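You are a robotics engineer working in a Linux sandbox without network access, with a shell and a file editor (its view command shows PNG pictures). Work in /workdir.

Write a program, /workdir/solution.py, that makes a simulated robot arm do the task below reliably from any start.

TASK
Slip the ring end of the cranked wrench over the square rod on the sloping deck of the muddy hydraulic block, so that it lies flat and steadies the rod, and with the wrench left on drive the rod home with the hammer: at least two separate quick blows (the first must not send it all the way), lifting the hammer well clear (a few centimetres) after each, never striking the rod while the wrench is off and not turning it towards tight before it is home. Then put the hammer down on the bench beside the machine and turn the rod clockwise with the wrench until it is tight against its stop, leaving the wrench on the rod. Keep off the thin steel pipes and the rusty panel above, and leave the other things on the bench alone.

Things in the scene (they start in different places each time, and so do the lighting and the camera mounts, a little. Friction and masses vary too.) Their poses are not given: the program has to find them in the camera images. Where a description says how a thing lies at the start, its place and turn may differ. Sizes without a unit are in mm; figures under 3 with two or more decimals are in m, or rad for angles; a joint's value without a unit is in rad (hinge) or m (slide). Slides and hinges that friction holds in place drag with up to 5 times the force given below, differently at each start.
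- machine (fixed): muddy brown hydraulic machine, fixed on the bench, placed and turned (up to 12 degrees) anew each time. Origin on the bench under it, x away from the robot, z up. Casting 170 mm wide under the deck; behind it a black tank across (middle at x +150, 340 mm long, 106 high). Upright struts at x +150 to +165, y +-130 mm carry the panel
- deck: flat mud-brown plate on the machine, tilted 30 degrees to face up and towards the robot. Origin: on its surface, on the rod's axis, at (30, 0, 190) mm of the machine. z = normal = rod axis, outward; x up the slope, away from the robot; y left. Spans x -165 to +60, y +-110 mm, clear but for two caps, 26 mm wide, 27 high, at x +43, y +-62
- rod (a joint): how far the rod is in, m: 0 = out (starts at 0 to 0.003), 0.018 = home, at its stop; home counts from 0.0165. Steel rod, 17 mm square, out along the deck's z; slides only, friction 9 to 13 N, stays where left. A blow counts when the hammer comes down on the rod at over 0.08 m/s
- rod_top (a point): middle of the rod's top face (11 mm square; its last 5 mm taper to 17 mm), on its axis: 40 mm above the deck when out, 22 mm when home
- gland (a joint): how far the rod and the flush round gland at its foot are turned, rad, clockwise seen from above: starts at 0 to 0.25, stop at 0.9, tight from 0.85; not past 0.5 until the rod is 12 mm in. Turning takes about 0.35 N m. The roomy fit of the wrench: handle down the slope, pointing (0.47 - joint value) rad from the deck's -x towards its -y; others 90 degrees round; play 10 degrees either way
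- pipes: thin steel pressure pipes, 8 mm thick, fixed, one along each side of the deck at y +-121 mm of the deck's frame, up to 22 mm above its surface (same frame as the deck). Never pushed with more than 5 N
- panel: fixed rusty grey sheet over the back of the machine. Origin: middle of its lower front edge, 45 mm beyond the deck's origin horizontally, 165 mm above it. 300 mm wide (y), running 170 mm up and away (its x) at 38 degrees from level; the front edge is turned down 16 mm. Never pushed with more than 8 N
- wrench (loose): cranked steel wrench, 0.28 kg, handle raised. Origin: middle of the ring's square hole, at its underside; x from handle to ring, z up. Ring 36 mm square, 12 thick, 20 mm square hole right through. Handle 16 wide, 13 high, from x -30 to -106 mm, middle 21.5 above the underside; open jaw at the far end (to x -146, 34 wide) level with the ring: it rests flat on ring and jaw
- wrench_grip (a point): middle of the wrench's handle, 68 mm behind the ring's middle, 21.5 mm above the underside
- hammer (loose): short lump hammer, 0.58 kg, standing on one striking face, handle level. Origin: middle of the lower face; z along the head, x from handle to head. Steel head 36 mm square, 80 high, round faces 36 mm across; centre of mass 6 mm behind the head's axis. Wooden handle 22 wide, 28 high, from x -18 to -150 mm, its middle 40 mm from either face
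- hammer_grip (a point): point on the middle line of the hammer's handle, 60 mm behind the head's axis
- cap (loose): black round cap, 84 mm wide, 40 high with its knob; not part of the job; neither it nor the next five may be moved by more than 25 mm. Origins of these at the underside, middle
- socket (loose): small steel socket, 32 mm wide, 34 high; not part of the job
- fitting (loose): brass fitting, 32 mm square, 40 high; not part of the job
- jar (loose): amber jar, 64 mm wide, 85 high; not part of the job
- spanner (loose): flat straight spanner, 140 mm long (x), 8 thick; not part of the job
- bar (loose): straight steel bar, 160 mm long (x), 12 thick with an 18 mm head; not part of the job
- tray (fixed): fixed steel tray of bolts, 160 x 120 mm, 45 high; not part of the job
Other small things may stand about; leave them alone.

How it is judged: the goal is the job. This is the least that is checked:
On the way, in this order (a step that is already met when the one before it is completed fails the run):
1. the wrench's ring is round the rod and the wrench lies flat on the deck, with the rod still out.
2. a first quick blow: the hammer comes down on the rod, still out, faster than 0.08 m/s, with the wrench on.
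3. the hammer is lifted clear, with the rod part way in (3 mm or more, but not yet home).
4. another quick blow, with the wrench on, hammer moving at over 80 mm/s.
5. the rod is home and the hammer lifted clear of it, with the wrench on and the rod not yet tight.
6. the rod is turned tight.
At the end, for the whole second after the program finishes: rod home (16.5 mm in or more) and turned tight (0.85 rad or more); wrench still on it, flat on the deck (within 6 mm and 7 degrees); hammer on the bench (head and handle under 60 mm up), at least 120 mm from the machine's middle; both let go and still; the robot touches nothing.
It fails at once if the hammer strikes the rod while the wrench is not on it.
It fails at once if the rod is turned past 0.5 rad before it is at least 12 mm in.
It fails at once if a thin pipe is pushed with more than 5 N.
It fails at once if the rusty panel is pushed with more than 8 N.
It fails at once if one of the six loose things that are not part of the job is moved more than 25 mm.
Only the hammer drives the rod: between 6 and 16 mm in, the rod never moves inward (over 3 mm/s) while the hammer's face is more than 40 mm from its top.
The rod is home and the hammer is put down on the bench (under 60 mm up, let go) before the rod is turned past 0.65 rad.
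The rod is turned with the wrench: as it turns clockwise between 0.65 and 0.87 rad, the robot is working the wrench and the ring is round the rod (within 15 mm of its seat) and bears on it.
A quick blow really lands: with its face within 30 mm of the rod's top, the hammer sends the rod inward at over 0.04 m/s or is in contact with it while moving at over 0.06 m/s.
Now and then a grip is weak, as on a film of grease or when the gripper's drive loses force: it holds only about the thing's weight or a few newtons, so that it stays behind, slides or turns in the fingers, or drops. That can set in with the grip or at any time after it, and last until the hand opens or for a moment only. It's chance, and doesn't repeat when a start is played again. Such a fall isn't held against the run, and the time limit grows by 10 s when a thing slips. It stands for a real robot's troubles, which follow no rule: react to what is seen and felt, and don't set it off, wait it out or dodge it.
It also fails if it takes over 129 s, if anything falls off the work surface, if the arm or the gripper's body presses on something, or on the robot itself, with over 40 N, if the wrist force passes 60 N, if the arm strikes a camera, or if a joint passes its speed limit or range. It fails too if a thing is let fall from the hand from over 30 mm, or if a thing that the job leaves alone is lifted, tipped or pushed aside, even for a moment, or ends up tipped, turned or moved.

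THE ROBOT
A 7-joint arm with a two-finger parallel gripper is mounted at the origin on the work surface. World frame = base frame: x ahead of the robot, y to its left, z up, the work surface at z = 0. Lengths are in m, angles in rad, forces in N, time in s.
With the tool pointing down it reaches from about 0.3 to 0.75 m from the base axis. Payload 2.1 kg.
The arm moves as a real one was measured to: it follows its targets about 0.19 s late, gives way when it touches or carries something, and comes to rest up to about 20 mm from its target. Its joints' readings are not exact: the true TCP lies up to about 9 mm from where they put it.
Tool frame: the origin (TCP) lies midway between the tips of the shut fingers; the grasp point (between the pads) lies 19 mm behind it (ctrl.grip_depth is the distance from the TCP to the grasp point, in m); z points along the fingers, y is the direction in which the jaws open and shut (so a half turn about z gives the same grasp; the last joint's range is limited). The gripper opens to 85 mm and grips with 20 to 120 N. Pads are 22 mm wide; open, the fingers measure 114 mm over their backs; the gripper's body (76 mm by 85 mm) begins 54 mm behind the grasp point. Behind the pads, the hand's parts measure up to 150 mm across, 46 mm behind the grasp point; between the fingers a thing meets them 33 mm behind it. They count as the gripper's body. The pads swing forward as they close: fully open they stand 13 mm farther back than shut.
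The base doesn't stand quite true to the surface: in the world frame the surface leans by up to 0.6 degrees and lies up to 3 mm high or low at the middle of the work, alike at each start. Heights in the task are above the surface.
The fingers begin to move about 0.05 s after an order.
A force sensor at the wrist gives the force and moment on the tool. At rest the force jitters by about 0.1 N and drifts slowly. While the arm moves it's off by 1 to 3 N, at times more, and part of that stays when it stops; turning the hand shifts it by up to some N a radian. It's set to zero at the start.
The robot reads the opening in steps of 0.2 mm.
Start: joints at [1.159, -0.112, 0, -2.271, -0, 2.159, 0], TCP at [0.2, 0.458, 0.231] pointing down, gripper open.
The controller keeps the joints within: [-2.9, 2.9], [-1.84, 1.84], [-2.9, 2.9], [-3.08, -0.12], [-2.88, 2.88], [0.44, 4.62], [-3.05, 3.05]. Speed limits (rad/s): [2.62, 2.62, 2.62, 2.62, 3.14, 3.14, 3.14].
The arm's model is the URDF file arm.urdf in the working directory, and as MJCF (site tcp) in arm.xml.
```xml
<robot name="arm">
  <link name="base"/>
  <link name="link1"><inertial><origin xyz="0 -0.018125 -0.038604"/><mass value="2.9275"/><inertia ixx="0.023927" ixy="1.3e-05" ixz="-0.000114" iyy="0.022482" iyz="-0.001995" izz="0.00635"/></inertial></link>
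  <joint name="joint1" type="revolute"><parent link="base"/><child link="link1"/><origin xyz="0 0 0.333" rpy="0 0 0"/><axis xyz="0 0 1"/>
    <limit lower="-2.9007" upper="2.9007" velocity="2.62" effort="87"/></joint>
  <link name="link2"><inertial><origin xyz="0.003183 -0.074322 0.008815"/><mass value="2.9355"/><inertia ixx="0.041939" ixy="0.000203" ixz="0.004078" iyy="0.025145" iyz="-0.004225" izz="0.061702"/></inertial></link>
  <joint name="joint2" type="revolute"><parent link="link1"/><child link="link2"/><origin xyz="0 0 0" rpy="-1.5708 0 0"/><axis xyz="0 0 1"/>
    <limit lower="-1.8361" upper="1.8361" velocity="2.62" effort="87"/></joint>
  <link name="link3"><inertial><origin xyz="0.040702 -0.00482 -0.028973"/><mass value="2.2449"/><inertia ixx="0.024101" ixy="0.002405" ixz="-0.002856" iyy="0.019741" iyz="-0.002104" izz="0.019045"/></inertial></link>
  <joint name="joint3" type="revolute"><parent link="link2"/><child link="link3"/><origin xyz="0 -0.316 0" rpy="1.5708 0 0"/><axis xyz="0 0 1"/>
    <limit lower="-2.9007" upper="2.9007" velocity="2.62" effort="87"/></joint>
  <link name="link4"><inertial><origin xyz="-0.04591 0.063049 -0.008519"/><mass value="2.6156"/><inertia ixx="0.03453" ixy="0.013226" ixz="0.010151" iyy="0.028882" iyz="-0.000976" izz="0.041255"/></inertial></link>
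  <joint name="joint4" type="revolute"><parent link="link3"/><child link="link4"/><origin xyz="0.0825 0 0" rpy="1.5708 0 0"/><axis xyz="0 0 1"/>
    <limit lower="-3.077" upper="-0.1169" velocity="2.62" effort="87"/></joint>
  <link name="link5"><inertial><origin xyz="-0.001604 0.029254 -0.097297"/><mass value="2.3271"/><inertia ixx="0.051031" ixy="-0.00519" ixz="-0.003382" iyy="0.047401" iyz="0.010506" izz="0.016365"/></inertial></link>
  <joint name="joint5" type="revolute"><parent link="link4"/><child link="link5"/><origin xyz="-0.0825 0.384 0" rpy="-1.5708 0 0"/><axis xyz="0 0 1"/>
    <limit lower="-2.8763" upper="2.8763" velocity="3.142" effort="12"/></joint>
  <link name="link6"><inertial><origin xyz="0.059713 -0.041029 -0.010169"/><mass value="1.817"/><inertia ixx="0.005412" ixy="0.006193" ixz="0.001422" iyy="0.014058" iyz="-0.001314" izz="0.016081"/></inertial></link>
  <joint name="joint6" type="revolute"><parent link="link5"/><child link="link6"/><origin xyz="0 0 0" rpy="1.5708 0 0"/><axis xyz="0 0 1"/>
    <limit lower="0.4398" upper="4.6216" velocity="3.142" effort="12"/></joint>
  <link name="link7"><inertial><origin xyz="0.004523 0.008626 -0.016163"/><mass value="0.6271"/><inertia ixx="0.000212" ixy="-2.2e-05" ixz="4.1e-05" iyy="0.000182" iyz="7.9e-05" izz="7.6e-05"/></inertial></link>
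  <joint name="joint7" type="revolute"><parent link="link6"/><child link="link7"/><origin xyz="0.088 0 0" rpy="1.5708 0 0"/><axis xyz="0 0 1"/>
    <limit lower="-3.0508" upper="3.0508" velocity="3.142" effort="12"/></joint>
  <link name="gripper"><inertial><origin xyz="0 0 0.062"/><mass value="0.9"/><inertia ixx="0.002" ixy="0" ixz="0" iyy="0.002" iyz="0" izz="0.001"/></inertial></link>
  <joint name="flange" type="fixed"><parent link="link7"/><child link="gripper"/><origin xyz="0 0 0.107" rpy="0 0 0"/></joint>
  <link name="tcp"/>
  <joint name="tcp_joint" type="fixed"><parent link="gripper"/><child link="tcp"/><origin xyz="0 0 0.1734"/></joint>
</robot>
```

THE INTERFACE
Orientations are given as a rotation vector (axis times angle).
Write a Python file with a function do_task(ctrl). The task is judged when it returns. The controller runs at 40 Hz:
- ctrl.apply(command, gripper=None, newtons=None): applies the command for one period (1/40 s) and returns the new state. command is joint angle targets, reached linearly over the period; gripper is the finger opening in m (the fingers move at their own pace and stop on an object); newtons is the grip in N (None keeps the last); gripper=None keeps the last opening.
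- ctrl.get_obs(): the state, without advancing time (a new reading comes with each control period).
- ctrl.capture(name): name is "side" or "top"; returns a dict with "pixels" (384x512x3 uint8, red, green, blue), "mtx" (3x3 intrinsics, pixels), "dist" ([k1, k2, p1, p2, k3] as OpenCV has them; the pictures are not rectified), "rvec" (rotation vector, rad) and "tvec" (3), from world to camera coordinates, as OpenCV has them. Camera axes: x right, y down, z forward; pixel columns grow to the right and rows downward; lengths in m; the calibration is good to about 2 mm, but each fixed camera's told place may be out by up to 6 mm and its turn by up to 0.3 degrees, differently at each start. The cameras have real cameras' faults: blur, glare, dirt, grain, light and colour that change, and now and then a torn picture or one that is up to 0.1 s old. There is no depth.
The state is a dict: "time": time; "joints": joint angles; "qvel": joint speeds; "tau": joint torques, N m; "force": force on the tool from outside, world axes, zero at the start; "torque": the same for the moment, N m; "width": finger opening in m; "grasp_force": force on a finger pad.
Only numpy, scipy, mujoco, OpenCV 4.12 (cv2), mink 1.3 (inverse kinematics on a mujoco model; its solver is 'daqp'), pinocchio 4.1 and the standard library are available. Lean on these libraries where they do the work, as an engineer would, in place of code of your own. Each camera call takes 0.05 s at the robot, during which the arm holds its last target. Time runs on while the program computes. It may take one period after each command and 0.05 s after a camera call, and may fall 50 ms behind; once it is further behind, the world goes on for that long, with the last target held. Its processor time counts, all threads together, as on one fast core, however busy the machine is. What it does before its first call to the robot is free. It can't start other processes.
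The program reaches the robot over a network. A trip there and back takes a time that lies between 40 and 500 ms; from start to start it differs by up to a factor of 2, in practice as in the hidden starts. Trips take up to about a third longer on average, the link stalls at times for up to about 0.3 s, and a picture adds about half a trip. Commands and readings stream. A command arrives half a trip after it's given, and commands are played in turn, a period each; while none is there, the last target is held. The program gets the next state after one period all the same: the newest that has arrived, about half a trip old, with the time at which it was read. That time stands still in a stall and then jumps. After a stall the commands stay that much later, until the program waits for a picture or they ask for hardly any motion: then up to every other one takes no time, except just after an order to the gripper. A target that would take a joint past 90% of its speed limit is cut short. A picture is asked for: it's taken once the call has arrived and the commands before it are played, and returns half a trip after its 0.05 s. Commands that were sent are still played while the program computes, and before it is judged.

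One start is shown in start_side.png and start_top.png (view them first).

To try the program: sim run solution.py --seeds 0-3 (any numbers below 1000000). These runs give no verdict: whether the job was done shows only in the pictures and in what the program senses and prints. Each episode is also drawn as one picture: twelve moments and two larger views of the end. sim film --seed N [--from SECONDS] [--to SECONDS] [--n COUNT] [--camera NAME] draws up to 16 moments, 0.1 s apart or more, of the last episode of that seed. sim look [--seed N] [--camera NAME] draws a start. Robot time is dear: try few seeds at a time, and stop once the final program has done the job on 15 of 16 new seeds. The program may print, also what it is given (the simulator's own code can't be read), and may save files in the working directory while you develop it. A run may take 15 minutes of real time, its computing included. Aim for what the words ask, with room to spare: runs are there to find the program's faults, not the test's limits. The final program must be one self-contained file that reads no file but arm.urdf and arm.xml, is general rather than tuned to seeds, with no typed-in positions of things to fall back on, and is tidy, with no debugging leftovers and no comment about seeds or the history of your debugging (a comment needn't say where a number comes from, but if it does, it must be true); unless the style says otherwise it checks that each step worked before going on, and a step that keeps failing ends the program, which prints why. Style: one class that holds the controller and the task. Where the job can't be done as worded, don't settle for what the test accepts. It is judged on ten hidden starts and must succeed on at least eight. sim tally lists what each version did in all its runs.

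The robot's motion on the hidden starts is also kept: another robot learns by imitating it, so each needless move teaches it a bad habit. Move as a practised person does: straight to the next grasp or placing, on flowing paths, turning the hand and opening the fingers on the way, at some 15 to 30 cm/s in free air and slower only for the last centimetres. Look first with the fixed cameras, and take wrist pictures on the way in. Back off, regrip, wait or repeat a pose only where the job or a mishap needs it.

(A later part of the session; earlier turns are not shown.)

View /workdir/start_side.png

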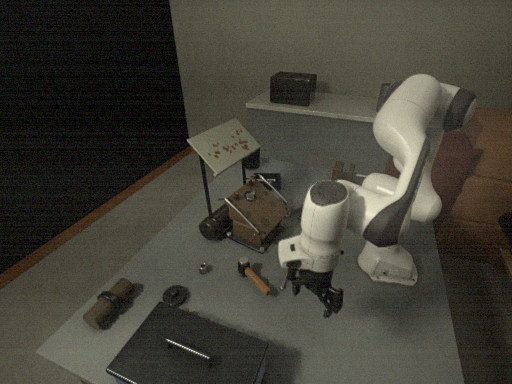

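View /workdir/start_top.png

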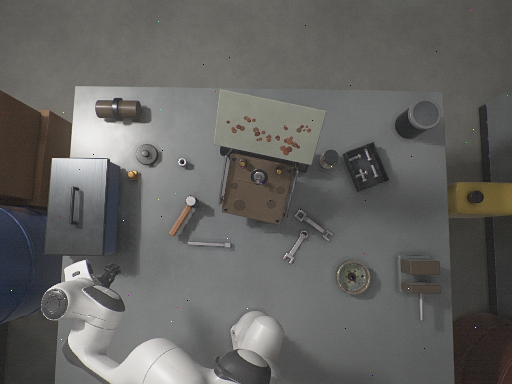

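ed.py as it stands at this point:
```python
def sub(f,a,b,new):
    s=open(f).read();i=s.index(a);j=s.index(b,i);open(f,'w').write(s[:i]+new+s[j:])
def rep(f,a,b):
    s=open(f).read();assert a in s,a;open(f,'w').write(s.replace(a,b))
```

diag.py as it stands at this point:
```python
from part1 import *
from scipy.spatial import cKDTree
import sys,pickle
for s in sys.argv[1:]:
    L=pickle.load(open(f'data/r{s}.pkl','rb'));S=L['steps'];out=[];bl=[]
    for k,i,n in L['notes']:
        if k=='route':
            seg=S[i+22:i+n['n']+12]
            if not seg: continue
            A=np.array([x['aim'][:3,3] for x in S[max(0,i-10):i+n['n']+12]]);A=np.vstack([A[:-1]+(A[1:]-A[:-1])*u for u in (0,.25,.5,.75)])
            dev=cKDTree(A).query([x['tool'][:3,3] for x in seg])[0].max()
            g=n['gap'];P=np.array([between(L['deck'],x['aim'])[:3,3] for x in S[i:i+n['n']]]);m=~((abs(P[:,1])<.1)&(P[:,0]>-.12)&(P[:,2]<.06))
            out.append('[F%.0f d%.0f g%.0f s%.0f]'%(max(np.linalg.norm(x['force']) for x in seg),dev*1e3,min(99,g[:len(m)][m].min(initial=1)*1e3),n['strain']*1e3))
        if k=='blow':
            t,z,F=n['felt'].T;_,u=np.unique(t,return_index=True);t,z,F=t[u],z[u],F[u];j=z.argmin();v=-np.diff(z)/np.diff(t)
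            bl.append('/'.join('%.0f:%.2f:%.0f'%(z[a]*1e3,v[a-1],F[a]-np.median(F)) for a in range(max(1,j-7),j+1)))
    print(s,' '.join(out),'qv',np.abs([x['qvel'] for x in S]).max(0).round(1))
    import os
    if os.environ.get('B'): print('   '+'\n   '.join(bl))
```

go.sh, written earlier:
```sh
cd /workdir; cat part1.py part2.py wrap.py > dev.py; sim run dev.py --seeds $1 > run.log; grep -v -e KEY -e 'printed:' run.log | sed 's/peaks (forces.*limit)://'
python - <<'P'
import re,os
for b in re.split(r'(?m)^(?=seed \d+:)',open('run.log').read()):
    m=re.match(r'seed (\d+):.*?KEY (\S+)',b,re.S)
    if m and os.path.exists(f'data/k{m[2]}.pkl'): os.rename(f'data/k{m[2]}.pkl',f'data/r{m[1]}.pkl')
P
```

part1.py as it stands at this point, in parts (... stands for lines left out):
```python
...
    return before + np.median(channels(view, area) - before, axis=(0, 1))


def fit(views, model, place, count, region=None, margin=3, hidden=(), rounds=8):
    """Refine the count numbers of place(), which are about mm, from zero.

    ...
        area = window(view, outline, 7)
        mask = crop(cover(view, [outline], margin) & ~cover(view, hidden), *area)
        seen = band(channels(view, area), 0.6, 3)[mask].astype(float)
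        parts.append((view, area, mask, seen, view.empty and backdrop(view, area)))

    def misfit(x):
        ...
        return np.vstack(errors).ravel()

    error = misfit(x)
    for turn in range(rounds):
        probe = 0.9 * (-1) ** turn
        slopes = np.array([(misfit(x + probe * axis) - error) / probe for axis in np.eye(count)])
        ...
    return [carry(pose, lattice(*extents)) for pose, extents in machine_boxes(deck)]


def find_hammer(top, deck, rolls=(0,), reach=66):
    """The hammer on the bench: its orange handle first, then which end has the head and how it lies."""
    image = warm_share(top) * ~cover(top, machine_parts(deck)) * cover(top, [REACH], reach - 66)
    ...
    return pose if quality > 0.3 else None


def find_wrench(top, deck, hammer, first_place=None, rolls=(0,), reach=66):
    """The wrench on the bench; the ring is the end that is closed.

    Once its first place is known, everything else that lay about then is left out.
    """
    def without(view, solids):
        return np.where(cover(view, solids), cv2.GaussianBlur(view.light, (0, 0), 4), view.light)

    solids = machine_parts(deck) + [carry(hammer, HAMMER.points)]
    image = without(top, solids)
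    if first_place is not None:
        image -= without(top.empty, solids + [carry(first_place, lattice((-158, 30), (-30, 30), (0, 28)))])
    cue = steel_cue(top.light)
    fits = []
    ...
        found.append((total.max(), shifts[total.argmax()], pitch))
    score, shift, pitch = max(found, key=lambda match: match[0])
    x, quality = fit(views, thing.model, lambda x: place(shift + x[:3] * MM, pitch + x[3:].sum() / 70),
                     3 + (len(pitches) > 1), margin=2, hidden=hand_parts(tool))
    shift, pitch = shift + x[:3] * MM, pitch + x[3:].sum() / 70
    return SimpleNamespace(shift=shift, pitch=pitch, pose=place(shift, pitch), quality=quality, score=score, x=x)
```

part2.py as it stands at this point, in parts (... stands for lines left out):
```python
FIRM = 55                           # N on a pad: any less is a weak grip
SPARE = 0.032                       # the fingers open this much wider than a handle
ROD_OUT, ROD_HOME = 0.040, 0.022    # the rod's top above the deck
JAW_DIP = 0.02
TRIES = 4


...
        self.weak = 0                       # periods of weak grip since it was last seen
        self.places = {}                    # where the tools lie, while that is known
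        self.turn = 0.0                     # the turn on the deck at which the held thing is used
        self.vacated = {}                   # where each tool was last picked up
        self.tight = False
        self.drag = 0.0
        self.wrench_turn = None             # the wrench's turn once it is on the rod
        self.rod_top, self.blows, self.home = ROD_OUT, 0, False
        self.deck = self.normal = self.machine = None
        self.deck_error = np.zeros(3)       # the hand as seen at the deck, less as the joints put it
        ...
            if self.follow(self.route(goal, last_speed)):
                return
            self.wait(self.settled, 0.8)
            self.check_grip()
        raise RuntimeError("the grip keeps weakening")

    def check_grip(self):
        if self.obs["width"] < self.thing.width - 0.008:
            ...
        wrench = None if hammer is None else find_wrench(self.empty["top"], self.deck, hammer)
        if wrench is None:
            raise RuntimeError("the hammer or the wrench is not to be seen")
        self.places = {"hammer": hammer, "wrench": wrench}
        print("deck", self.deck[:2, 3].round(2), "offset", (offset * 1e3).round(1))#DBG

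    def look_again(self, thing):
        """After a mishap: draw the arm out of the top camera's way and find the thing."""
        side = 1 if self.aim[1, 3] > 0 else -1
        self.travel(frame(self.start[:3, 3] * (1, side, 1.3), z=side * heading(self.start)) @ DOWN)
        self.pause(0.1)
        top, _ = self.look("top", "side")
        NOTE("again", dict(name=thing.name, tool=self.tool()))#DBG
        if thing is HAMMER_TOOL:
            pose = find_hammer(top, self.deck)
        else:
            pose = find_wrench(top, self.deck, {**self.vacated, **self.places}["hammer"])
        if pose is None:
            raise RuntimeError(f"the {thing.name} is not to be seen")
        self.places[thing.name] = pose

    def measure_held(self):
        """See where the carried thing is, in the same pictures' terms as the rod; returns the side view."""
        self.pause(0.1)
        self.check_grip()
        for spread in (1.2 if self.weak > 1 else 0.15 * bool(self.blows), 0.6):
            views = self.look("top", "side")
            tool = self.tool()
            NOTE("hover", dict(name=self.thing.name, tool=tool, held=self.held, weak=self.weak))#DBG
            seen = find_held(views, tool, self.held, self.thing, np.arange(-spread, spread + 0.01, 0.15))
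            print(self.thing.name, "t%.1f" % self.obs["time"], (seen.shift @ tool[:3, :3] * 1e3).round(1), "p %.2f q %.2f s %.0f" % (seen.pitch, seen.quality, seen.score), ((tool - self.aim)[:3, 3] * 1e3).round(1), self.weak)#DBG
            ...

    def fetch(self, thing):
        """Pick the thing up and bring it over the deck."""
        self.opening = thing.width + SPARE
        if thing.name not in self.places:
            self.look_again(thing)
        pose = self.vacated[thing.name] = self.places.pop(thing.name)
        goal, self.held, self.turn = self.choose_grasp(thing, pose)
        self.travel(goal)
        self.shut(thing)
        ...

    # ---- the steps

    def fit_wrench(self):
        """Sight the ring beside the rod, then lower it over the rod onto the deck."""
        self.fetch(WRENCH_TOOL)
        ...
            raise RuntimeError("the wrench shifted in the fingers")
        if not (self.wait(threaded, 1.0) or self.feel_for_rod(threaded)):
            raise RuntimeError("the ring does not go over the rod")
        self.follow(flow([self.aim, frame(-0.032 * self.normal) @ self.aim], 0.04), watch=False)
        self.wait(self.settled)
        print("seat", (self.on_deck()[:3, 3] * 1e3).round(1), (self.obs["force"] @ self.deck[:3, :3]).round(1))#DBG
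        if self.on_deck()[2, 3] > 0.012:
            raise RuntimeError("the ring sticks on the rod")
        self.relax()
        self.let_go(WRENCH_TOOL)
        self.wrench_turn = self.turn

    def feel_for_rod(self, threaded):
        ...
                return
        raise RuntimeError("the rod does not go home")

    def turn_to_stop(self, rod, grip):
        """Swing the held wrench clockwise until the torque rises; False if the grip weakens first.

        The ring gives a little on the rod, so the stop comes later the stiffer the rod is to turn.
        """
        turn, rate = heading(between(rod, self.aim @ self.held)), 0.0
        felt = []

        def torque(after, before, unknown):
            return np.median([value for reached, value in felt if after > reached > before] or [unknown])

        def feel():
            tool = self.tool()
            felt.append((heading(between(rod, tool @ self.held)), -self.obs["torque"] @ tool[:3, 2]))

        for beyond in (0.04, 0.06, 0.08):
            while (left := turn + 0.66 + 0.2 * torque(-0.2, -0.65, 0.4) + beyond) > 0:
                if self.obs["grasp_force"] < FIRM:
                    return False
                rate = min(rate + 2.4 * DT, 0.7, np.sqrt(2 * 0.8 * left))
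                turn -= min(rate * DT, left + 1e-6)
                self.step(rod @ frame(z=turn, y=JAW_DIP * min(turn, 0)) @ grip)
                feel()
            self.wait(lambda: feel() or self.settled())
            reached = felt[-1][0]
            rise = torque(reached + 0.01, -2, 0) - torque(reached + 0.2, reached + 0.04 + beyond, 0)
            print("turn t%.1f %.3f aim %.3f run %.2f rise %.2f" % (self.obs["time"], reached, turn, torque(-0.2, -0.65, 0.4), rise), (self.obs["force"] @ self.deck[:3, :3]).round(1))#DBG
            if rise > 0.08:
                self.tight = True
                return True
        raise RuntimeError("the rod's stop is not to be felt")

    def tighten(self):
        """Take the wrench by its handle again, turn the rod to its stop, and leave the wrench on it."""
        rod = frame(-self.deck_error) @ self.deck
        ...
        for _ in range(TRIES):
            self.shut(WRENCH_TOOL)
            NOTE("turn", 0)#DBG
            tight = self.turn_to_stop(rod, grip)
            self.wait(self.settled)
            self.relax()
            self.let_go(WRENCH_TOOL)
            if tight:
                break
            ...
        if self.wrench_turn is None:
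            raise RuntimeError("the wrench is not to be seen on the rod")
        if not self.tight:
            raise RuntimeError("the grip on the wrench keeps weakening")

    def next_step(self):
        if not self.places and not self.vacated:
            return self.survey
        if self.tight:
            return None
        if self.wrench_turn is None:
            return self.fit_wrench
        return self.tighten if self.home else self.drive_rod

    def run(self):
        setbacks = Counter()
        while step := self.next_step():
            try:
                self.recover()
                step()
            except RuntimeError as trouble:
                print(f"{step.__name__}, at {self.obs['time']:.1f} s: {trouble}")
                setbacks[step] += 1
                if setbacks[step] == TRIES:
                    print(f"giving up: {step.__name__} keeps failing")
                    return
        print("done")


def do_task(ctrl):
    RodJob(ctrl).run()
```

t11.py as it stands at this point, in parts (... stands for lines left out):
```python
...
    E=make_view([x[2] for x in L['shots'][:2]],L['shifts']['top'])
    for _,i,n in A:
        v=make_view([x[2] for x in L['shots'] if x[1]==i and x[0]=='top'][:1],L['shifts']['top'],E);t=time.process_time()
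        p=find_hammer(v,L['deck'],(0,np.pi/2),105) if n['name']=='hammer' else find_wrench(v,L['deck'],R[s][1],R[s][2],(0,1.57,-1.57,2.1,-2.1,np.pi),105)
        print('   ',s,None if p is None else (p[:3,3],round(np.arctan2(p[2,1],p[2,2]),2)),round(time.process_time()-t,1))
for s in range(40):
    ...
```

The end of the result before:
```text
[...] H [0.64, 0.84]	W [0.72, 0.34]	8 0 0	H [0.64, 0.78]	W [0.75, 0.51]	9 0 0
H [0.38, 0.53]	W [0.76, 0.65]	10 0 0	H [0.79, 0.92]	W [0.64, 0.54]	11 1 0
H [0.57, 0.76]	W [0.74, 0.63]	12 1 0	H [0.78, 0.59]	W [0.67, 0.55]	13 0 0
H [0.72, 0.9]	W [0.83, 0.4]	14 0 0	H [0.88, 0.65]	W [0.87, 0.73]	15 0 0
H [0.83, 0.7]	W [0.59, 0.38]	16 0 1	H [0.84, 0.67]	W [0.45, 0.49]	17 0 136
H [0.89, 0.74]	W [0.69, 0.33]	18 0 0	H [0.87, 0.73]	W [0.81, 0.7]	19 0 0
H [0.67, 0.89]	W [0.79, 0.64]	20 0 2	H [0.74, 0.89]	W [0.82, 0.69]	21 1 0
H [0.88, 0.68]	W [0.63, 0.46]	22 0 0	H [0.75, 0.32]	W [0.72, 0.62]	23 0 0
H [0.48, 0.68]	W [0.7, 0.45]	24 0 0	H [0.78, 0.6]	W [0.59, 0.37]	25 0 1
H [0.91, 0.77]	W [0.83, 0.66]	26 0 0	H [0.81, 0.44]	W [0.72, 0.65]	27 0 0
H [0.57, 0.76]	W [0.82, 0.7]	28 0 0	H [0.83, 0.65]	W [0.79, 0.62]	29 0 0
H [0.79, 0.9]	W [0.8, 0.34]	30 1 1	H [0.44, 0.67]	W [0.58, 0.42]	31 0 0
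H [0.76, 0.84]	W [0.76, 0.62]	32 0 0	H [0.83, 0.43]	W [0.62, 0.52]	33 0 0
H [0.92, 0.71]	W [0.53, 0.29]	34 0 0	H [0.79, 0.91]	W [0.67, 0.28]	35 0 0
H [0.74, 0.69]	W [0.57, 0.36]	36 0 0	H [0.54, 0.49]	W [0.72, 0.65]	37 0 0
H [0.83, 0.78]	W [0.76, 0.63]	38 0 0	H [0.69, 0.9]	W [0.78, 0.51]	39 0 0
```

```bash
cd /workdir; python - <<'E'
from ed import *
f='part1.py'
sub(f,'def find_hammer','    both_ends','''def find_hammer(top, deck, first_place=None):
    """The hammer on the bench: its orange handle first, then which end has the head.

    Given its first place it may have fallen since: it is sought further afield and on
    its side too, and only where the picture has changed.
    """
    image = warm_share(top) * ~cover(top, machine_parts(deck))
    if first_place is None:
        rolls, reach = (0,), 66
        image *= cover(top, [REACH])
    else:
        rolls, reach = (0, np.pi / 2), 105
        image *= (warm_share(top.empty) < 0.4) | cover(top, [carry(first_place, HAMMER.points)], 3)
''')
sub(f,'def find_wrench(','    def without','''def find_wrench(top, deck, hammer, first_place=None):
    """The wrench on the bench; the ring is the end that is closed.  first_place: as for the hammer."""
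''')
rep(f,"    image = without(top, solids)\n    if first_place is not None:\n","    image, rolls, reach = without(top, solids), (0,), 66\n    if first_place is not None:\n        rolls, reach = (0, np.pi / 2, -np.pi / 2), 105\n")
rep(f,"hidden=(), rounds=8):","hidden=(), brought=False):");rep(f,"range(rounds)","range(8)")
rep(f,"view.empty and backdrop(view, area)","backdrop(view, area) if brought else None")
rep(f,"margin=2, hidden=hand_parts(tool))","margin=2, hidden=hand_parts(tool), brought=True)")
f='part2.py'
sub(f,'    def look_again','    def measure_held','''    def look_again(self, thing):
        """After a mishap: swing the arm out of the top camera's way and find the thing."""
        bearing = np.copysign(1.25, self.aim[1, 3])
        self.travel(frame(z=bearing) @ frame((0.45, 0, 0.28), z=-twist(self.aim)[0]) @ DOWN)
        top, = self.look("top")
        NOTE("again", dict(name=thing.name, tool=self.tool()))#DBG
        if thing is HAMMER_TOOL:
            pose = find_hammer(top, self.deck, self.first_places["hammer"])
        else:
            self.wrench_turn = find_wrench_on_rod(top, self.deck, [])
            if self.wrench_turn is not None:
                return
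            hammer = self.places.get("hammer", self.first_places["hammer"])
            pose = find_wrench(top, self.deck, hammer, self.first_places["wrench"])
        if pose is None:
            raise RuntimeError(f"the {thing.name} is not to be seen on the bench")
        self.places[thing.name] = pose

''')
rep(f,'        self.places = {"hammer": hammer, "wrench": wrench}\n','        self.first_places = {"hammer": hammer, "wrench": wrench}\n        self.places = dict(self.first_places)\n')
rep(f,"        self.vacated = {} ","        self.first_places = {}              # where they lay at the start\n        self.vacated = {} ")
rep(f,"if not self.places and not self.vacated:","if not self.first_places:")
rep(f,'''        self.opening = thing.width + SPARE
        if thing.name not in self.places:
            self.look_again(thing)
        pose = self.vacated[thing.name] = self.places.pop(thing.name)
''','''        self.opening = thing.width + SPARE
        pose = self.vacated[thing.name] = self.places.pop(thing.name)
        if pose[2, 2] < 0.9:
            raise RuntimeError(f"the {thing.name} has fallen on its side")
''')
rep(f,'''        self.check_grip()
        for spread in''','''        for spread in''')
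rep(f,'''            tool = self.tool()
            NOTE("hover"''','''            self.check_grip()
            tool = self.tool()
            NOTE("hover"''')
sub(f,'    def fit_wrench','        self.follow(flow([self.aim, frame(-0.032','''    def thread_ring(self):
        """Sight the ring beside the rod and bring it over the rod's tip; False if it has to be sighted again."""
        seen, _ = self.measure_held()
        along = seen.pose[:3, 0]
        self.deck_error = np.clip(seen.shift - along * (along @ seen.shift), -0.005, 0.005)
        INJECT(self, "ring")#DBG
        above, engaged, seated = (self.over_deck((0, 0, z)) for z in (0.052, 0.029, 0))
        if gaps(self.machine, seated, HAND[6:])[0] < 0.015 or strain([above, seated]).max() > 0.03:
            raise RuntimeError("the wrench has turned too far in the fingers")
        hanging = self.obs["force"] @ self.normal

        def threaded():
            free = self.obs["force"] @ self.normal < hanging + 4
            return self.weak > 1 or (free and self.on_deck()[2, 3] < 0.0325)

        return (self.follow(flow([self.aim, above, engaged], (0.08, 0.04), 0.35))
                and (self.wait(threaded, 1.0) or self.feel_for_rod(threaded)) and self.weak <= 1)

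    def fit_wrench(self):
        """Put the ring over the rod and lower the wrench onto the deck."""
        self.fetch(WRENCH_TOOL)
        for _ in range(3):
            if self.thread_ring():
                break
            lifted = frame(max(0.056 - between(self.deck, self.aim @ self.held)[2, 3], 0) * self.normal) @ self.aim
            self.follow(flow([self.aim, lifted, self.over_deck(WRENCH_TOOL.hover)], 0.1, 0.2), watch=False)
        else:
            raise RuntimeError("the ring does not go over the rod")
''')
rep(f,"        self.let_go(WRENCH_TOOL)\n        self.wrench_turn = self.turn","        if self.obs[\"width\"] > WRENCH_TOOL.width - 0.008:\n            self.wrench_turn = self.turn\n        self.let_go(WRENCH_TOOL)")
sub(f,'        turn, rate = heading','    def tighten','''        turn, rate = heading(between(rod, self.aim @ self.held)), 0.0
        unloaded = self.obs["torque"] @ self.aim[:3, 2]
        felt = []

        def torque(first, last):
            return np.median([value for angle, value in felt if first > angle > last] or [self.stiffness])

        while self.obs["grasp_force"] >= FIRM:
            tool = self.tool()
            reached = heading(between(rod, tool @ self.held))
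            felt.append((reached, unloaded - self.obs["torque"] @ tool[:3, 2]))
            self.stiffness = torque(min(-0.2, felt[0][0] - 0.25), -0.7)
            stop = STOP_TURN - RING_GIVE * self.stiffness
            if reached < stop + 0.01 and min(value for _, value in felt[-2:]) > self.stiffness + 0.08:
                self.tight = True
                print("turn t%.1f %.3f aim %.3f run %.2f stop %.3f" % (self.obs["time"], reached, turn, self.stiffness, stop))#DBG
                return
            left = turn - stop + ARM_GIVE * self.stiffness
            if left < -0.14:
                return
            rate = min(rate + 2.4 * DT, 0.7, np.sqrt(1.6 * max(left, 0) + 0.055 ** 2))
            turn -= rate * DT
            self.step(rod @ frame(z=turn, y=JAW_DIP * min(turn, 0)) @ np.linalg.inv(self.held))

''')
rep(f,"def turn_to_stop(self, rod, grip)","def turn_to_stop(self, rod)");rep(f,"until the torque rises; False if the grip weakens first.","until the torque rises, or the grip weakens.")
rep(f,"            tight = self.turn_to_stop(rod, grip)\n","            self.turn_to_stop(rod)\n");rep(f,"            if tight:\n","            if self.tight or not self.weak:\n")
rep(f,'"the grip on the wrench keeps weakening"','"the rod\'s stop was not felt"')
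rep(f,"JAW_DIP = 0.02\n","""STOP_TURN = -0.67                   # the wrench's turn on the deck as the rod meets its stop, under no torque
RING_GIVE, ARM_GIVE = 0.16, 0.045   # rad per N m that the ring yields on the rod, and the arm behind its aim
JAW_DIP = 0.02                      # tilt per rad of turn that keeps the wrench's jaw down, under the pipe
""")
rep(f,"        self.drag = 0.0\n","        self.drag = 0.0\n        self.stiffness = 0.7\n")
sub(f,'    def next_step','def do_task','''    def next_step(self):
        """What is to be done next: its name and its function, or None when the job is done."""
        if not self.first_places:
            return "surveying the bench", self.survey
        if self.wrench_turn is None:
            if "wrench" not in self.places:
                return "finding the wrench", lambda: self.look_again(WRENCH_TOOL)
            return "fitting the wrench", self.fit_wrench
        if "hammer" not in self.places:
            return "finding the hammer", lambda: self.look_again(HAMMER_TOOL)
        if not self.home:
            return "driving the rod", self.drive_rod
        return None if self.tight else ("tightening the rod", self.tighten)

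    def run(self):
        setbacks = Counter()
        while step := self.next_step():
            name, action = step
            try:
                if self.opening == 0:
                    self.recover()
                    continue
                action()
                print(f"{self.obs['time']:5.1f} s  {name}: done")
            except RuntimeError as trouble:
                print(f"{self.obs['time']:5.1f} s  {name}: {trouble}")
                setbacks[name] += 1
                if setbacks[name] == TRIES:
                    print(f"giving up: {name} keeps failing")
                    return
        print("the rod is home and tight")


''')
rep('t11.py',"(0,np.pi/2),105)","R[s][1])");rep('t11.py',",(0,1.57,-1.57,2.1,-2.1,np.pi),105)",")");rep('t11.py',"range(40)","range(0)")
E
OMP_NUM_THREADS=1 python t11.py | paste - -; bash go.sh 100-115 | grep -v -e ': done' -e offset -e 'grasp \[0. 0. 0. 0.\]' -e onrod -e down | sed 's/ N gap.*//; s/of it while.*//' | tr -s ' ' | tr '\n' '|' | sed 's/|seed/\n\nseed/g'; python diag.py $(seq 100 115)
```

```text
W [0.16, 0.22, 0.19, 0.21, 0.22, 0.2]	    8 None 1.1
W [0.22, 0.24, 0.2, 0.17, 0.2, 0.17]	    26 None 1.1
W [0.57, 0.41, 0.32, 0.3, 0.24, 0.3]	    21 (array([0.16, 0.11, 0.  ]), np.float64(0.0)) 1.0
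W [0.67, 0.58, 0.48, 0.19, 0.47, 0.18]	    20 (array([0.52, 0.03, 0.  ]), np.float64(0.0)) 0.9
W [0.72, 0.49, 0.55, 0.25, 0.56, 0.22]	    23 (array([ 0.4 , -0.29,  0.  ]), np.float64(0.0)) 1.0
W [0.78, 0.66, 0.58, 0.13, 0.58, 0.18]	    24 (array([0.23, 0.02, 0.  ]), np.float64(0.0)) 0.9
W [0.6, 0.39, 0.43, 0.12, 0.39, 0.15]	    25 (array([ 0.48, -0.33,  0.  ]), np.float64(0.0)) 0.9
H [0.77, 0.58, 0.49, 0.56]	    25 (array([ 0.42,  0.26, -0.  ]), np.float64(0.0)) 0.6
H []	    12 None 0.3
H [0.82, 0.64, 0.52, 0.48]	    17 (array([ 0.5 , -0.33, -0.  ]), np.float64(0.0)) 0.6
H [0.6, 0.62, 0.56, 0.68]	    17 (array([0.23, 0.01, 0.02]), np.float64(1.57)) 0.5
H [0.62, 0.6, 0.69, 0.57]	    27 (array([0.17, 0.33, 0.02]), np.float64(1.57)) 0.6
H [0.75, 0.79, 0.75, 0.85]	    28 (array([0.33, 0.17, 0.02]), np.float64(1.57)) 0.5
seed 100: ran (37.57 s, 1.15 s | {'wrist_N': 25.95, 'joint_speed': 0.65}| H [0.68, 0.87]| W [0.63, 0.52]| wrench t8.5 [ 2.2 -2. -8. ] p 0.00 q 0.77 s 293 [-0.7 -0.1 -0.8] 0| seat [3.3 0.2 6.8] [-2.5 0.2 6.1]| hammer t19.8 [-2.3 -2.4 -4.5] p 0.00 q 0.60 s 294 [-0.3 -0. -1.7] 0| blow t21.6 to 30.0: 32.8 8| blow t22.9 to 22.8: 25.9 8| blow t24.3 to 12.9: 21.7 40| turn t33.7 -0.790 aim -0.852 run 0.80 stop -0.798| the rod is home and tight

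seed 101: ran (56.08 s, 2.87 s | {'wrist_N': 27.9, 'joint_speed': 0.65}| H [0.75, 0.57]| W [0.13, 0.14]| 0.0 s surveying the bench: the hammer or the wrench is not to be seen| H [0.57, 0.74]| W [0.66, 0.41]| grasp [ 0. -0.12 0. 0. ] 0.165 0.0 -0.71| 11.1 s fitting the wrench: the fingers missed the wrench's handle| W [0.69, 0.55, 0.39, 0.33, 0.4, 0.31]| grasp [ 0. -0.12 0. 0. ] 0.166 0.0 -0.7| wrench t24.3 [-5.4 -2.1 0.2] p 0.00 q 0.77 s 342 [-0.2 -0.1 1.6] 0| seat [ 3.3 -0.2 1.1] [-2.9 -0.8 8.3]| hammer t35.9 [-3.5 -1.1 -3.4] p 0.00 q 0.71 s 445 [-0.2 -0.2 2.3] 0| blow t37.7 to 30.0: 34.7 10| blow t39.0 to 24.7: 28.4 9| blow t40.4 to 15.4: 24.3 47| turn t51.7 -0.864 aim -0.944 run 1.09 stop -0.844| the rod is home and tight

seed 102: ran (39.45 s, 1.15 s | {'wrist_N': 21.13, 'joint_speed': 0.64}| H [0.67, 0.85]| W [0.65, 0.57]| wrench t11.5 [ 2.1 -2.9 0.4] p 0.00 q 0.80 s 354 [0.5 0.3 0.8] 0| seat [2.1 0. 0.3] [-2.4 0.5 3.2]| hammer t22.7 [-1.3 -2.2 -3.3] p 0.00 q 0.82 s 371 [ 1.4 0. -0. ] 0| blow t24.1 to 30.0: 33.2 10| blow t25.4 to 23.2: 26.8 7| blow t26.8 to 13.8: 21.7 35| turn t35.6 -0.757 aim -0.802 run 0.47 stop -0.745| the rod is home and tight

seed 103: ran (38.88 s, 1.15 s | {'wrist_N': 33.8, 'joint_speed': 0.64}| H [0.83, 0.66]| W [0.57, 0.52]| grasp [ 0. -0.24 0. 0. ] 0.066 0.0 -2.21| wrench t8.1 [ 2.4 -9.8 -3. ] p 0.00 q 0.61 s 233 [0.1 0. 1.7] 0| seat [4.4 0.1 2.5] [-3.5 0.1 7. ]| hammer t20.9 [ -1.3 -13.1 -4.3] p 0.00 q 0.56 s 360 [-0.4 -0.4 2.1] 0| blow t22.8 to 30.0: 35.0 10| blow t24.1 to 25.0: 28.4 7| blow t25.5 to 15.4: 25.5 44| turn t34.8 -0.785 aim -0.849 run 0.78 stop -0.794| the rod is home and tight

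seed 104: ran (42.4 s, 1.07 s | {'wrist_N': 27.2, 'joint_speed': 0.65}| H [0.88, 0.74]| W [0.79, 0.66]| wrench t10.8 [-3.7 -4.5 -3. ] p 0.00 q 0.83 s 360 [-0.7 0. -0.5] 0| seat [1.9 0.2 0.6] [-4. -0.4 9.4]| hammer t22.5 [-7. -1.3 -2. ] p 0.00 q 0.52 s 292 [-0.5 0.2 0.2] 0| blow t24.4 to 30.0: 32.4 7| blow t25.8 to 22.4: 25.4 9| blow t27.3 to 12.4: 21.2 42| turn t37.9 -0.848 aim -0.939 run 1.13 stop -0.851| the rod is home and tight

seed 105: ran (60.86 s, 2.15 s | {'wrist_N': 34.0, 'joint_speed': 0.66}| H [0.58, 0.79]| W [0.53, 0.4]| grasp [ 0. -0.36 1. 0. ] 0.126 0.0 -2.62| wrench t12.5 [7.3 2.9 4.1] p 0.00 q 0.51 s 311 [-2. -0.2 -0.5] 0| seat [-0.8 -0.3 -2.1] [-2.3 -0.8 -1.3]| grasp [ 0. -0.12 0. 0. ] 0.11 0.0 -1.81| 22.1 s driving the rod: the hammer slipped out of the hand| H [0.6, 0.79, 0.48, 0.5]| grasp [ 0. -0.12 0. 0. ] 0.113 0.0 -1.76| 30.2 s driving the rod: the hammer slipped out of the hand| H [0.58, 0.76, 0.48, 0.5]| grasp [ 0. -0.12 0. 0. ] 0.109 0.0 -1.53| hammer t41.2 [-5.6 -1.5 -3. ] p 0.00 q 0.69 s 461 [-2.3 0.4 -1.3] 0| blow t43.0 to 30.0: 30.9 8| blow t44.3 to 20.9: 22.6 20| blow t45.8 to 9.6: 20.0 45| turn t56.8 -0.845 aim -0.916 run 1.01 stop -0.831| the rod is home and tight

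seed 106: ran (44.48 s, 1.7 s | {'wrist_N': 25.57, 'joint_speed': 0.64}| H [0.78, 0.91]| W [0.79, 0.7]| wrench t8.7 [ 0.4 -2.2 -2.5] p 0.00 q 0.82 s 378 [0.5 0.1 0.9] 0| seat [5. 0.5 1.7] [-0.4 0. 1.3]| 16.7 s driving the rod: the hammer slipped out of the hand| H [0.79, 0.93, 0.6, 0.58]| hammer t26.5 [ 2.5 -1.2 -6.5] p 0.00 q 0.73 s 436 [-1.7 -0.3 -2.9] 0| blow t28.3 to 30.0: 33.4 8| blow t29.6 to 23.4: 26.0 10| blow t31.0 to 13.0: 24.2 42| turn t40.5 -0.862 aim -0.936 run 1.07 stop -0.842| the rod is home and tight

seed 107: ran (64.32 s, 3.39 s | {'wrist_N': 25.17, 'joint_speed': 0.65}| H [0.78, 0.69]| W [0.69, 0.59]| 9.5 s fitting the wrench: the grip on the wrench is weak| W [0.62, 0.4, 0.52, 0.19, 0.53, 0.21]| 19.8 s fitting the wrench: the grip on the wrench is weak| W [0.62, 0.51, 0.5, 0.19, 0.5, 0.21]| wrench t33.6 [-4. -3.9 -1.5] p 0.00 q 0.78 s 348 [-0.2 -0.3 0.1] 0| seat [ 2.2 -0.2 0.6] [-2.3 -0.2 2.8]| hammer t44.8 [-0.6 -5.8 -7.5] p 0.00 q 0.67 s 465 [ 0.5 -0.5 -0.6] 0| blow t46.7 to 30.0: 35.0 11| blow t48.0 to 25.0: 28.3 9| blow t49.6 to 15.3: 25.3 39| turn t59.7 -0.861 aim -0.956 run 1.09 stop -0.844| the rod is home and tight

seed 108: ran (42.33 s, 1.22 s | {'wrist_N': 29.39, 'joint_speed': 0.64}| H [0.83, 0.53]| W [0.68, 0.57]| wrench t12.3 [-3.6 -1.9 -1.8] p 0.00 q 0.88 s 341 [ 0.3 0.7 -0.3] 0| seat [3.3 0.2 0.4] [-1. -0.1 0.8]| grasp [0. 0. 1. 0.] 0.118 0.0 -2.89| hammer t23.6 [ 0.2 1.7 -4.1] p 0.00 q 0.73 s 397 [-0.9 0.2 -0.8] 0| blow t25.4 to 30.0: 33.0 9| blow t26.8 to 23.0: 25.9 10| blow t28.2 to 12.9: 22.1 44| turn t38.0 -0.846 aim -0.927 run 1.08 stop -0.843| the rod is home and tight

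seed 109: ran (38.03 s, 0.96 s | {'wrist_N': 21.99, 'joint_speed': 0.66}| H [0.9, 0.69]| W [0.72, 0.52]| wrench t9.4 [-1.1 -1.4 -0.8] p 0.00 q 0.85 s 426 [ 1.1 0.3 -1.2] 0| seat [ 2.8 0.4 -0.8] [-0.9 0.1 -0.2]| hammer t20.8 [-0.3 0.2 -2.8] p 0.00 q 0.62 s 378 [ 0.7 -0. -0.1] 0| blow t22.2 to 30.0: 34.1 10| blow t23.5 to 24.1: 27.3 8| blow t24.9 to 14.3: 22.6 37| turn t34.2 -0.847 aim -0.918 run 1.09 stop -0.845| the rod is home and tight

seed 110: ran (58.48 s, 3.27 s | {'wrist_N': 25.54, 'joint_speed': 0.65}| H [0.88, 0.72]| W [0.6, 0.71]| 6.5 s fitting the wrench: the grip on the wrench is weak| W [0.71, 0.47, 0.48, 0.52, 0.48, 0.54]| 17.0 s fitting the wrench: the wrench slipped out of the hand| W [0.7, 0.48, 0.49, 0.54, 0.48, 0.56]| wrench t29.1 [-3.9 -2.9 -3.7] p 0.00 q 0.82 s 419 [ 1.6 0.9 -0.4] 0| seat [ 3.8 0.6 -0.1] [-1.4 0.2 0.4]| hammer t39.8 [-0.1 1. -0.2] p 0.00 q 0.71 s 412 [-0.4 -0. 0.2] 0| blow t41.2 to 30.0: 31.9 11| blow t42.6 to 21.9: 26.5 9| blow t44.0 to 13.5: 22.2 10| blow t45.5 to 8.3: 19.0 37| turn t54.5 -0.834 aim -0.914 run 1.09 stop -0.844| the rod is home and tight

seed 111: ran (40.81 s, 1.01 s | {'wrist_N': 20.5, 'joint_speed': 0.66}| H [0.76, 0.9]| W [0.63, 0.45]| wrench t10.9 [-5.4 -4.5 -2.7] p 0.00 q 0.90 s 352 [-0.6 0.5 -0.6] 0| seat [ 1.7 1.8 -0.2] [-1.7 0.7 2.5]| hammer t22.6 [-6.7 -5.7 -6.6] p 0.00 q 0.82 s 478 [0.6 0.3 1.7] 0| blow t24.4 to 30.0: 34.9 11| blow t25.6 to 24.9: 28.7 8| blow t27.1 to 15.7: 25.7 31| turn t36.8 -0.753 aim -0.806 run 0.51 stop -0.752| the rod is home and tight

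seed 112: ran (35.33 s, 1.06 s | {'wrist_N': 28.23, 'joint_speed': 0.66}| H [0.74, 0.85]| W [0.72, 0.55]| wrench t7.7 [-1.7 -4.4 0.6] p 0.00 q 0.81 s 379 [ 0.3 -0. -1.6] 0| seat [ 0.2 0.4 -2.9] [-1.9 -0.5 -0. ]| hammer t18.2 [-4.5 -1.8 -2.3] p 0.00 q 0.68 s 404 [-1. 0.3 -1.9] 0| blow t19.9 to 30.0: 27.4 11| blow t21.2 to 17.4: 20.9 31| blow t22.6 to 7.9: 20.2 41| turn t31.3 -0.793 aim -0.859 run 0.79 stop -0.796| the rod is home and tight

seed 113: ran (47.95 s, 1.7 s | {'wrist_N': 22.84, 'joint_speed': 0.6}| H [0.59, 0.8]| W [0.55, 0.35]| wrench t11.6 [-7. -3.7 -0.6] p 0.00 q 0.83 s 366 [0.3 0.2 0.2] 0| seat [ 2.4 -0.1 -0.8] [-2.2 -0.2 0.5]| 20.4 s driving the rod: the hammer slipped out of the hand| H [0.59, 0.79, 0.48, 0.49]| hammer t30.8 [-1.7 -2.3 -3.7] p 0.00 q 0.80 s 448 [-0.4 0. -0.3] 0| blow t32.2 to 30.0: 33.9 10| blow t33.6 to 23.9: 26.5 8| blow t35.1 to 13.5: 22.1 34| turn t43.6 -0.779 aim -0.841 run 0.70 stop -0.783| the rod is home and tight

seed 114: ran (43.08 s, 1.2 s | {'wrist_N': 26.63, 'joint_speed': 0.65}| H [0.87, 0.72]| W [0.78, 0.58]| grasp [ 0.012 -0.36 1. 0.1 ] 0.012 0.0 -2.55| wrench t9.7 [-4.7 -0.1 0. ] p 0.00 q 0.73 s 296 [-1.2 -0.7 -1.7] 0| seat [-1.2 5.5 1.5] [-1.8 -0.3 3.2]| hammer t23.1 [-0.7 1.2 -1.5] p 0.00 q 0.78 s 379 [-0.3 0. 0.1] 0| blow t24.5 to 30.0: 35.1 11| blow t25.8 to 25.1: 28.4 8| blow t27.4 to 15.4: 23.6 17| blow t28.8 to 10.2: 22.0 42| turn t39.0 -0.848 aim -0.924 run 1.07 stop -0.841| the rod is home and tight

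seed 115: ran (51.47 s, 2.35 s | {'wrist_N': 25.0, 'joint_speed': 0.64}| H [0.64, 0.39]| W [0.49, 0.43]| 8.7 s fitting the wrench: the wrench slipped out of the hand| W [0.43, 0.34, 0.31, 0.18, 0.31, 0.15]| wrench t21.9 [ 1.6 -3.6 0.5] p 0.00 q 0.75 s 270 [ 0.4 -0.4 0.6] 0| seat [ 2.6 0.1 -0.3] [-2.4 0.1 1. ]| hammer t33.2 [-2.6 -2.7 -4.3] p 0.00 q 0.62 s 405 [-0.1 0.1 -2. ] 0| blow t35.0 to 30.0: 32.1 10| blow t36.4 to 22.1: 25.1 10| blow t37.9 to 12.1: 20.4 43| turn t47.2 -0.793 aim -0.862 run 0.79 stop -0.797| the rod is home and tight|16 run|100 [F4 d2 g99 s0] [F5 d6 g48 s0] [F4 d5 g43 s0] [F10 d5 g33 s0] [F9 d3 g52 s0] [F4 d6 g30 s0] qv [0.8 0.9 0.3 0.8 1.  0.9 2. ]
101 [F63 d3 g44 s0] [F5 d10 g99 s0] [F3 d2 g99 s0] [F5 d6 g29 s0] [F5 d4 g32 s0] [F9 d8 g24 s0] [F8 d5 g35 s0] [F4 d9 g35 s10] qv [0.9 1.1 0.8 1.1 0.4 0.8 2.1]
102 [F4 d3 g30 s0] [F7 d4 g30 s0] [F4 d5 g52 s0] [F9 d7 g55 s0] [F9 d2 g34 s0] [F3 d5 g29 s0] qv [1.  0.8 0.3 0.8 1.1 0.9 2. ]
103 [F3 d3 g66 s0] [F7 d12 g29 s0] [F4 d4 g32 s0] [F9 d4 g37 s1] [F9 d4 g36 s0] [F4 d6 g34 s0] qv [0.6 1.2 0.3 1.1 0.5 0.8 2. ]
104 [F4 d3 g99 s0] [F8 d5 g31 s0] [F5 d4 g23 s0] [F9 d6 g36 s0] [F8 d5 g37 s0] [F5 d7 g45 s0] qv [1.3 1.  1.1 1.  0.8 0.7 2.1]
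105 [F4 d3 g39 s0] [F7 d7 g32 s0] [F4 d3 g34 s0] [F4 d7 g41 s0] [F3 d5 g99 s0] [F4 d2 g99 s0] [F4 d7 g41 s0] [F3 d5 g99 s0] [F4 d2 g99 s0] [F11 d7 g33 s0] [F9 d3 g42 s0] [F4 d22 g32 s0] qv [0.9 1.2 0.4 1.4 0.4 0.8 2.1]
106 [F4 d4 g99 s0] [F6 d5 g49 s0] [F6 d5 g54 s0] [F4 d9 g45 s0] [F4 d5 g99 s0] [F3 d2 g99 s0] [F11 d4 g43 s0] [F10 d4 g56 s0] [F4 d6 g41 s0] qv [0.7 0.8 0.3 0.7 0.9 0.9 2. ]
107 [F5 d3 g99 s0] [F3 d4 g35 s0] [F4 d5 g99 s0] [F4 d2 g99 s0] [F6 d4 g34 s0] [F4 d5 g99 s0] [F4 d2 g99 s0] [F5 d5 g34 s0] [F4 d4 g36 s0] [F10 d7 g53 s0] [F8 d2 g52 s0] [F4 d6 g36 s0] qv [1.1 0.8 0.3 0.7 1.  0.9 2.1]
108 [F4 d2 g43 s0] [F6 d4 g40 s0] [F4 d5 g49 s0] [F10 d6 g44 s0] [F9 d2 g47 s0] [F4 d7 g28 s0] qv [0.9 0.9 0.6 0.9 1.6 0.7 2. ]
109 [F4 d3 g52 s0] [F6 d4 g43 s0] [F5 d6 g50 s0] [F8 d5 g44 s0] [F8 d3 g33 s0] [F4 d8 g34 s0] qv [0.6 0.9 0.3 1.3 1.2 1.  2.1]
110 [F4 d2 g64 s0] [F4 d3 g41 s0] [F4 d5 g64 s0] [F5 d2 g65 s0] [F4 d6 g41 s0] [F4 d6 g65 s0] [F4 d2 g66 s0] [F6 d5 g41 s0] [F6 d4 g57 s0] [F9 d6 g44 s0] [F9 d3 g38 s0] [F4 d8 g25 s0] qv [0.6 1.  0.3 1.3 0.8 1.2 2.1]
111 [F5 d1 g99 s0] [F5 d5 g53 s0] [F4 d4 g65 s0] [F8 d5 g60 s0] [F8 d3 g37 s0] [F4 d7 g39 s0] qv [0.6 0.8 0.4 0.8 1.2 0.7 2.1]
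112 [F3 d2 g77 s0] [F7 d6 g38 s0] [F4 d5 g47 s0] [F9 d3 g56 s0] [F8 d3 g34 s0] [F5 d6 g47 s0] qv [0.8 0.8 0.5 0.5 1.1 0.8 2.1]
113 [F4 d3 g34 s0] [F6 d4 g31 s0] [F3 d4 g55 s0] [F4 d10 g47 s0] [F4 d6 g99 s0] [F4 d2 g99 s0] [F9 d6 g47 s0] [F10 d2 g43 s0] [F4 d6 g25 s0] qv [0.7 0.8 0.4 0.6 0.7 1.1 1.9]
114 [F4 d3 g11 s0] [F7 d6 g12 s0] [F4 d2 g49 s0] [F10 d6 g47 s0] [F8 d2 g35 s0] [F4 d5 g59 s0] qv [0.7 1.  0.5 0.5 1.4 0.9 2.1]
115 [F5 d3 g38 s0] [F4 d5 g41 s0] [F4 d5 g99 s0] [F4 d2 g99 s0] [F6 d6 g41 s0] [F5 d5 g26 s0] [F11 d7 g30 s0] [F9 d3 g36 s0] [F5 d6 g22 s0] qv [0.8 1.  0.3 1.1 0.9 0.8 2. ]
```

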